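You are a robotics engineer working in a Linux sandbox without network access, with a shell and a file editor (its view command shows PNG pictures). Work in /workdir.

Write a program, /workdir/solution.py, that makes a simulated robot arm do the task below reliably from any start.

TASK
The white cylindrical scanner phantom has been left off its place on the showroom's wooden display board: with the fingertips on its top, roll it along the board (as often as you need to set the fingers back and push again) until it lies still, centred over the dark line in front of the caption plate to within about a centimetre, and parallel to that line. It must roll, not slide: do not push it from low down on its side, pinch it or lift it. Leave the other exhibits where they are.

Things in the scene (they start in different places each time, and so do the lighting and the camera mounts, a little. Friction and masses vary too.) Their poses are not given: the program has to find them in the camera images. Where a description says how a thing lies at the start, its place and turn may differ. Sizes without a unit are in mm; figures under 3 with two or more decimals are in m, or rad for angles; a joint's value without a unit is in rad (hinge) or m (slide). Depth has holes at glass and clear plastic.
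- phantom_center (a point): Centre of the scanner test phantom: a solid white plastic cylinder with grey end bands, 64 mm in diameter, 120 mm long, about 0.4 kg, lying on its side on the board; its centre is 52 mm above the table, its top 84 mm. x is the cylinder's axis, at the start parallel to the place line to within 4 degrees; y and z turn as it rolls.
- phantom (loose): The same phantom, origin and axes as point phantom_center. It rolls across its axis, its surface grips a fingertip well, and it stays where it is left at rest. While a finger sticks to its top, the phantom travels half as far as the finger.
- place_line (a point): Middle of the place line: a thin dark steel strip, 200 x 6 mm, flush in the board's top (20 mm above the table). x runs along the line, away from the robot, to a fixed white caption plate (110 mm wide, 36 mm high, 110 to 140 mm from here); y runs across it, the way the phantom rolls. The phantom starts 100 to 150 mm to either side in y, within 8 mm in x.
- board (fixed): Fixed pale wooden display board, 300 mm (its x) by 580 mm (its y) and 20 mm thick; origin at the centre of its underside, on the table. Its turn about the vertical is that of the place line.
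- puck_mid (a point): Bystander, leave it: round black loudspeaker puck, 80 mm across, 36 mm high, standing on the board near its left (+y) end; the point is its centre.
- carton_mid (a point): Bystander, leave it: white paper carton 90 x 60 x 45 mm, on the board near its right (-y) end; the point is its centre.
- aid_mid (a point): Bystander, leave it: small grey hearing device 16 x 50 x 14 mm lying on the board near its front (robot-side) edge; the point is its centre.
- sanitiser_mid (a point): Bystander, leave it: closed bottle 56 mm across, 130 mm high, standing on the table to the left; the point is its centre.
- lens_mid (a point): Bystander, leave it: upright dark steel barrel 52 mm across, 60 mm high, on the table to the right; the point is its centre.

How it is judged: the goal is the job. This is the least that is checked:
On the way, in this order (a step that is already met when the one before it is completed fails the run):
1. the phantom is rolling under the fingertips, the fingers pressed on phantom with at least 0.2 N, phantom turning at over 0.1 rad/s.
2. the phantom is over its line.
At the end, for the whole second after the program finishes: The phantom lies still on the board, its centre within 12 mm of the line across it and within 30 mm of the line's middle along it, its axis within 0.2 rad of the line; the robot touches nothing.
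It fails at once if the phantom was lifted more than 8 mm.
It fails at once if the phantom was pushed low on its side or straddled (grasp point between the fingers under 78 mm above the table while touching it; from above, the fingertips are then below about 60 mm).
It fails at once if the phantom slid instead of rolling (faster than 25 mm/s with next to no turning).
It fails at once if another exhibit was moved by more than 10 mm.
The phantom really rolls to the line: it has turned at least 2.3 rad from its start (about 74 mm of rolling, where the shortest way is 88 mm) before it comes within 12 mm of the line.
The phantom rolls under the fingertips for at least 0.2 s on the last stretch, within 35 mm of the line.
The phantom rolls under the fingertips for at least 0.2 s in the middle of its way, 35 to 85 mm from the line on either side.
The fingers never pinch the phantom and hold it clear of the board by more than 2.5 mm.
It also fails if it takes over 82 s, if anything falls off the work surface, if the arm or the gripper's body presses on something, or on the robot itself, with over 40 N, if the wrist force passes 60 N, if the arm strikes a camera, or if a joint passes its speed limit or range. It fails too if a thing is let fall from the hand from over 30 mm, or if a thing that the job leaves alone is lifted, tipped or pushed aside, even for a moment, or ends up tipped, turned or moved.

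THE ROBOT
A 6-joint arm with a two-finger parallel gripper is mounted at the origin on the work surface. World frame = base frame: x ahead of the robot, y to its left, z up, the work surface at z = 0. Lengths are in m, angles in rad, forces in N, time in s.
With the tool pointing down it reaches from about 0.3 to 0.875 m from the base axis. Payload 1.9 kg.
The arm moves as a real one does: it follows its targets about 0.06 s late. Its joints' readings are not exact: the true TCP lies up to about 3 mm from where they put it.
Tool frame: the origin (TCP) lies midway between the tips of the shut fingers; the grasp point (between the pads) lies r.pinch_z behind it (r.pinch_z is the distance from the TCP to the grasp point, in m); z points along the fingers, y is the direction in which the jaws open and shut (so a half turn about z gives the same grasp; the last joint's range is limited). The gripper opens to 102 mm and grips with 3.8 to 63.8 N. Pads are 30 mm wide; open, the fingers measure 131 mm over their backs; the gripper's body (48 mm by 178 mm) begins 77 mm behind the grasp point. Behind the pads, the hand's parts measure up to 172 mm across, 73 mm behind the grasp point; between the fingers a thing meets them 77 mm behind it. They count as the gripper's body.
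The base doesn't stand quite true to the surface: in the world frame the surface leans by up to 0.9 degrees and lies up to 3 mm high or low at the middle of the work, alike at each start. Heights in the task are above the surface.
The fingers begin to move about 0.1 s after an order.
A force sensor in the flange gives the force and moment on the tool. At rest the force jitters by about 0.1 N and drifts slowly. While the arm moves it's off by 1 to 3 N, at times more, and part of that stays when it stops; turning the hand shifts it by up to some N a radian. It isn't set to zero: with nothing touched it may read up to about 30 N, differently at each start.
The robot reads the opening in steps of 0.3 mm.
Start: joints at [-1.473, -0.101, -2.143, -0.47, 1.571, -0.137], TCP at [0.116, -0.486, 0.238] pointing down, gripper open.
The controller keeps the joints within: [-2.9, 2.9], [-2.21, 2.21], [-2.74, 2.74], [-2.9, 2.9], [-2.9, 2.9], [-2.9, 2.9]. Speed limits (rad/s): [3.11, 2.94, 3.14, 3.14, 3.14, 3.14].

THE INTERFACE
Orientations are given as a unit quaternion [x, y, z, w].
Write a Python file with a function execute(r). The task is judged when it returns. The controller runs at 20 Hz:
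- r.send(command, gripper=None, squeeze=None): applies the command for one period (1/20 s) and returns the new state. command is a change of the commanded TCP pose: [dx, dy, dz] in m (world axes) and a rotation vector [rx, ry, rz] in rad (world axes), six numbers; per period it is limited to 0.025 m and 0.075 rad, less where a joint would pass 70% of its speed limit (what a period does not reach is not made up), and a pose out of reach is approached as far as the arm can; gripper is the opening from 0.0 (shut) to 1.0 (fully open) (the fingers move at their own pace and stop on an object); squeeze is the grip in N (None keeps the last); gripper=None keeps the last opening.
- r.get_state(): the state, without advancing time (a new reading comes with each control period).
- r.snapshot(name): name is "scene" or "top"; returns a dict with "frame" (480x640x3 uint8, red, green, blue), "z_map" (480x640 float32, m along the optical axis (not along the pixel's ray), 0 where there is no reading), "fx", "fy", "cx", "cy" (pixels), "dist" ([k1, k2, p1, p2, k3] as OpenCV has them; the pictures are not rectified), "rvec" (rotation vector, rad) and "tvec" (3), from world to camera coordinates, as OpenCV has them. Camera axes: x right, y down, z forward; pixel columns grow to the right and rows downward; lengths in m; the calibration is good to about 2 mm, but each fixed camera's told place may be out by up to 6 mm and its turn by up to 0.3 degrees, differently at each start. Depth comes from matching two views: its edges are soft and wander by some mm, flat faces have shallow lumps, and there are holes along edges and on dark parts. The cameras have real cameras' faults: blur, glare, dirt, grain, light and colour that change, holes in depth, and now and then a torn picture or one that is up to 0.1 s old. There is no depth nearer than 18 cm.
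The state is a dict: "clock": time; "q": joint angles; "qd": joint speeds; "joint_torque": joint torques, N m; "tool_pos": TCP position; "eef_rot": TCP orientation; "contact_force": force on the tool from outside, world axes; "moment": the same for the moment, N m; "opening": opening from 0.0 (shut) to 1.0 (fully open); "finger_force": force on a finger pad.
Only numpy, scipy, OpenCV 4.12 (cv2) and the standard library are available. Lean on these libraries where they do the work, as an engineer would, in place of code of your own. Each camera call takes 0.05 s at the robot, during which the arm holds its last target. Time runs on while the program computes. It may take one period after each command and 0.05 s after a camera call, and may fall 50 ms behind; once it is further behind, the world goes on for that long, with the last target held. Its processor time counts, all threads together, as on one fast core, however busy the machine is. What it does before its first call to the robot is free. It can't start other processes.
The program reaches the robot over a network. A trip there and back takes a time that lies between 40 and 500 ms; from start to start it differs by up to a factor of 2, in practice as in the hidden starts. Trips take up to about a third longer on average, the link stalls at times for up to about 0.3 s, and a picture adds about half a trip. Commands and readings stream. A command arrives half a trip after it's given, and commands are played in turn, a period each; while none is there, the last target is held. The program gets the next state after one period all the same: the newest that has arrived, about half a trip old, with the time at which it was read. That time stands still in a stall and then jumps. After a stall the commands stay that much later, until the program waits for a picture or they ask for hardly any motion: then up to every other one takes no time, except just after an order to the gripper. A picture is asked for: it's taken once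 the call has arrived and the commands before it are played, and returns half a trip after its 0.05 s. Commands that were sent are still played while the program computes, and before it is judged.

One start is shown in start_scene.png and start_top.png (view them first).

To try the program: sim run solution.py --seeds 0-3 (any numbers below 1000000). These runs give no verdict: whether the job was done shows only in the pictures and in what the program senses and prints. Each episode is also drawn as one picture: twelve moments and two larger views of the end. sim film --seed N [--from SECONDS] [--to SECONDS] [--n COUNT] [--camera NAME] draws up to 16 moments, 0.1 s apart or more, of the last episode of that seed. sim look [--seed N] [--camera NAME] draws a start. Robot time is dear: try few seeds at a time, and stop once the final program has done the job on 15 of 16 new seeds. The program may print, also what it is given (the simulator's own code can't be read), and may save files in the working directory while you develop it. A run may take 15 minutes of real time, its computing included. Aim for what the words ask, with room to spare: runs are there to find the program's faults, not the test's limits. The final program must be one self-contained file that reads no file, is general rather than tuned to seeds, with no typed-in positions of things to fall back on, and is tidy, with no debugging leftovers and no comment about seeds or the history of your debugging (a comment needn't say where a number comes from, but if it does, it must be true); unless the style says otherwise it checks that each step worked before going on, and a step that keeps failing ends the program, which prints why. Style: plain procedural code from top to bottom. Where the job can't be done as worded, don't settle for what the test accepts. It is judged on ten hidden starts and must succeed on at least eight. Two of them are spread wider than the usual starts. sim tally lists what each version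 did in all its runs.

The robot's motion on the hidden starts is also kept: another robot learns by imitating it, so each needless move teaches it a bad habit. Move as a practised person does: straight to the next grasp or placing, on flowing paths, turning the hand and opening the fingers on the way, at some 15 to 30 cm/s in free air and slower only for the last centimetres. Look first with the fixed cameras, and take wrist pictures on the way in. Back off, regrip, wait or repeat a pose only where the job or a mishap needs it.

View /workdir/start_scene.png

View /workdir/start_top.png

```bash
cd /workdir; ls -la; sim --help; sim run --help; nproc; python3 -c "import matplotlib; print(matplotlib.__version__)"
```

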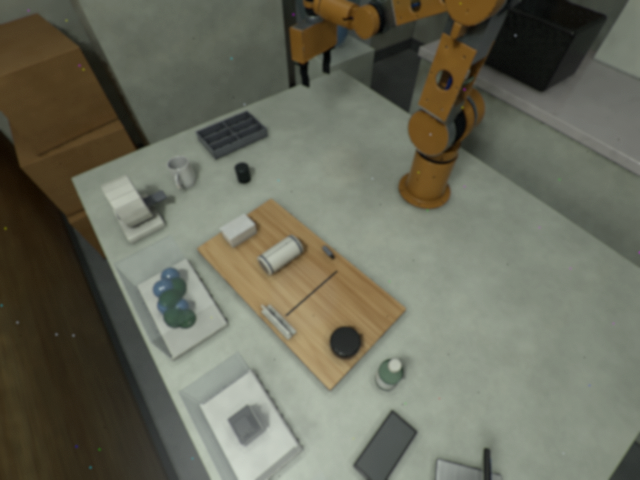

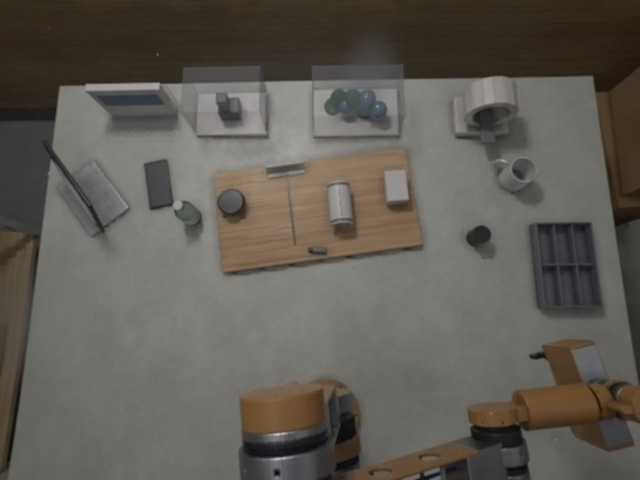

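```text
total 640
drwxr-xr-x  3 agent agent   4096 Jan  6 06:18 .
drwxr-xr-x 23 root  root    4096 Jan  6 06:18 ..
drwxr-xr-x  2 agent agent   4096 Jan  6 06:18 pics
-rw-r--r--  1 agent agent 353827 Jan  1  1970 start_scene.png
-rw-r--r--  1 agent agent 286362 Jan  1  1970 start_top.png
usage: sim [-h] {run,look,film,tally} ...

positional arguments:
  {run,look,film,tally}

options:
  -h, --help            show this help message and exit
usage: sim run [-h] [--seeds SEEDS] [--film] program

positional arguments:
  program

options:
  -h, --help     show this help message and exit
  --seeds SEEDS
  --film
4
Traceback (most recent call last):
  File "<string>", line 1, in <module>
    import matplotlib; print(matplotlib.__version__)
    ^^^^^^^^^^^^^^^^^
ModuleNotFoundError: No module named 'matplotlib'
```

```bash
cd /workdir; mkdir -p data; cat > grab.py <<'E'
import numpy as np, pickle, time, os
def execute(r):
    s=r.get_state(); print(s, r.pinch_z, [a for a in dir(r) if not a.startswith('_')])
    out=[]
    for n in ['top','scene','top','scene']:
        out.append((n,r.snapshot(n))); print(r.get_state()['clock'])
    k=len(os.listdir('data'))
    pickle.dump(out,open('data/g%d_%d.pkl'%(k,int(abs(out[0][1]['tvec'][0])*1e6)),'wb'))
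    for n,o in out[:2]: print({k:v for k,v in o.items() if k not in('frame','z_map')})
E
sim run grab.py --seeds 0-3; ls data pics; sim look --help
```

```text
seed 0: ran (1.94 s, 0.07 s of it while the program computed)
  peaks (forces smoothed over 0.04 s; joint_speed as a share of its limit): {'wrist_N': 0.02, 'joint_speed': 0.0}
  printed:
    {'clock': 0.0, 'q': array([-1.4730101 , -0.10090551, -2.14340357, -0.46979434,  1.57079871,
           -0.13701671]), 'qd': array([ 0.00073827, -0.00023049, -0.00121721, -0.00054454, -0.00110701,
            0.00024011]), 'joint_torque': array([ 1.60934363e-01, -1.55533672e+01,  1.92927104e+01, -4.51700685e+00,
           -5.88797699e-04,  1.03976384e-02]), 'tool_pos': array([ 0.11628223, -0.485772  ,  0.23770661]), 'eef_rot': array([ 7.85063760e-01, -6.19414226e-01, -6.60150488e-04, -6.88289225e-04]), 'contact_force': array([  5.91938094,  11.21420141, -18.7733985 ]), 'moment': array([ 0.38477031, -0.02609038,  0.10629186]), 'finger_force': 0.0, 'opening': 0.9989603766182817} 0.0115 ['Unreachable', 'get_state', 'pinch_z', 'send', 'snapshot']
    0.1083
    0.325
    0.4667
    0.6167
    {'fx': 423.28, 'fy': 423.28, 'cx': 319.5, 'cy': 239.5, 'dist': array([-0.05,  0.06,  0.  ,  0.  ,  0.  ]), 'rvec': array([ 2.11690469, -2.1321885 ,  0.19982979]), 'tvec': array([-0.0037511 ,  0.48786946,  1.12116884])}
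    {'fx': 334.0, 'fy': 334.0, 'cx': 323.2142857142857, 'cy': 246.92857142857142, 'dist': array([-0.0299,  0.    ,  0.    ,  0.    ,  0.    ]), 'rvec': array([ 0.86694762,  2.69993263, -0.80756217]), 'tvec': array([ 0.37295517, -0.19691589,  1.19164279])}
seed 1: ran (1.9 s, 0.06 s of it while the program computed)
  peaks (forces smoothed over 0.04 s; joint_speed as a share of its limit): {'wrist_N': 0.02, 'joint_speed': 0.0}
  printed:
    {'clock': 0.0, 'q': array([-1.47300236, -0.10089841, -2.14341436, -0.46980204,  1.5708009 ,
           -0.13699624]), 'qd': array([-1.16785750e-04,  3.72261078e-04, -1.03484590e-03, -8.13939851e-05,
            1.27234492e-03,  1.31899253e-03]), 'joint_torque': array([  0.16652354, -15.58716489,  19.30546685,  -4.51317922,
             0.02789239,   0.02408959]), 'tool_pos': array([ 0.11628623, -0.48576821,  0.237699  ]), 'eef_rot': array([ 7.85059811e-01, -6.19419222e-01, -6.62901539e-04, -6.92708357e-04]), 'contact_force': array([  1.62498925, -10.80693438,  -4.84410742]), 'moment': array([ 0.02887085, -0.00925223,  0.03837143]), 'finger_force': 0.0, 'opening': 0.9989603766182817} 0.0115 ['Unreachable', 'get_state', 'pinch_z', 'send', 'snapshot']
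    0.1083
    0.3
    0.4417
    0.575
    {'fx': 423.28, 'fy': 423.28, 'cx': 319.5, 'cy': 239.5, 'dist': array([-0.05,  0.06,  0.  ,  0.  ,  0.  ]), 'rvec': array([ 2.07139811, -2.16136315,  0.20000668]), 'tvec': array([0.02832679, 0.48333517, 1.14133071])}
    {'fx': 334.0, 'fy': 334.0, 'cx': 323.2142857142857, 'cy': 246.92857142857142, 'dist': array([-0.0299,  0.    ,  0.    ,  0.    ,  0.    ]), 'rvec': array([ 0.92088282,  2.67685825, -0.79807981]), 'tvec': array([ 0.35793548, -0.22157348,  1.15767217])}
seed 2: ran (1.75 s)
  peaks (forces smoothed over 0.04 s; joint_speed as a share of its limit): {'wrist_N': 0.02, 'joint_speed': 0.0}
  printed:
    {'clock': 0.0, 'q': array([-1.47299194, -0.10089815, -2.14340938, -0.46979506,  1.57079247,
           -0.13699003]), 'qd': array([-0.00027098, -0.00039973,  0.00080733,  0.00041619,  0.00067321,
           -0.00066908]), 'joint_torque': array([ 1.61026953e-01, -1.56098841e+01,  1.92917032e+01, -4.51752066e+00,
            1.74989010e-03, -1.84778121e-02]), 'tool_pos': array([ 0.11628931, -0.48576751,  0.23770004]), 'eef_rot': array([ 7.85061117e-01, -6.19417566e-01, -6.66729282e-04, -6.90602156e-04]), 'contact_force': array([ -0.44403274,  -4.02265244, -16.14172288]), 'moment': array([ 0.06874889, -0.24680218,  0.06037894]), 'finger_force': 0.0, 'opening': 0.9989603766182817} 0.0115 ['Unreachable', 'get_state', 'pinch_z', 'send', 'snapshot']
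    0.0833
    0.2083
    0.3167
    0.4333
    {'fx': 423.28, 'fy': 423.28, 'cx': 319.5, 'cy': 239.5, 'dist': array([-0.05,  0.06,  0.  ,  0.  ,  0.  ]), 'rvec': array([ 2.15161143, -2.11497048,  0.22993154]), 'tvec': array([-0.01394124,  0.49099736,  1.14669725])}
    {'fx': 334.0, 'fy': 334.0, 'cx': 323.2142857142857, 'cy': 246.92857142857142, 'dist': array([-0.0299,  0.    ,  0.    ,  0.    ,  0.    ]), 'rvec': array([ 0.89594628,  2.68989377, -0.84370804]), 'tvec': array([ 0.39103947, -0.20465546,  1.18926898])}
seed 3: ran (1.77 s)
  peaks (forces smoothed over 0.04 s; joint_speed as a share of its limit): {'wrist_N': 0.02, 'joint_speed': 0.0}
  printed:
    {'clock': 0.0, 'q': array([-1.47299945, -0.10089954, -2.14341711, -0.46979594,  1.57081132,
           -0.13700032]), 'qd': array([-0.00047461,  0.00077209,  0.00015635,  0.00066233, -0.00032027,
           -0.00037871]), 'joint_torque': array([ 1.39455014e-01, -1.56480546e+01,  1.92858967e+01, -4.48860482e+00,
            1.39123418e-02, -3.60809334e-03]), 'tool_pos': array([ 0.11628989, -0.48576512,  0.23769681]), 'eef_rot': array([ 7.85061970e-01, -6.19416480e-01, -6.61824594e-04, -6.99104930e-04]), 'contact_force': array([5.32846585, 0.06588513, 0.66814788]), 'moment': array([-0.00873754, -0.06795253,  0.04656072]), 'finger_force': 0.0, 'opening': 0.9989603766182817} 0.0115 ['Unreachable', 'get_state', 'pinch_z', 'send', 'snapshot']
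    0.1
    0.2083
    0.3333
    0.45
    {'fx': 423.28, 'fy': 423.28, 'cx': 319.5, 'cy': 239.5, 'dist': array([-0.05,  0.06,  0.  ,  0.  ,  0.  ]), 'rvec': array([ 2.15795811, -2.11007458,  0.16042136]), 'tvec': array([0.00869295, 0.4693416 , 1.15944907])}
    {'fx': 334.0, 'fy': 334.0, 'cx': 323.2142857142857, 'cy': 246.92857142857142, 'dist': array([-0.0299,  0.    ,  0.    ,  0.    ,  0.    ]), 'rvec': array([ 0.89867947,  2.68938604, -0.8227617 ]), 'tvec': array([ 0.38858098, -0.20638176,  1.18446825])}
4 run
data:
g0_28326.pkl
g1_3751.pkl
g2_8692.pkl
g3_13941.pkl

pics:
usage: sim look [-h] [--seed SEED] [--camera CAMERA]

options:
  -h, --help       show this help message and exit
  --seed SEED
  --camera CAMERA
```

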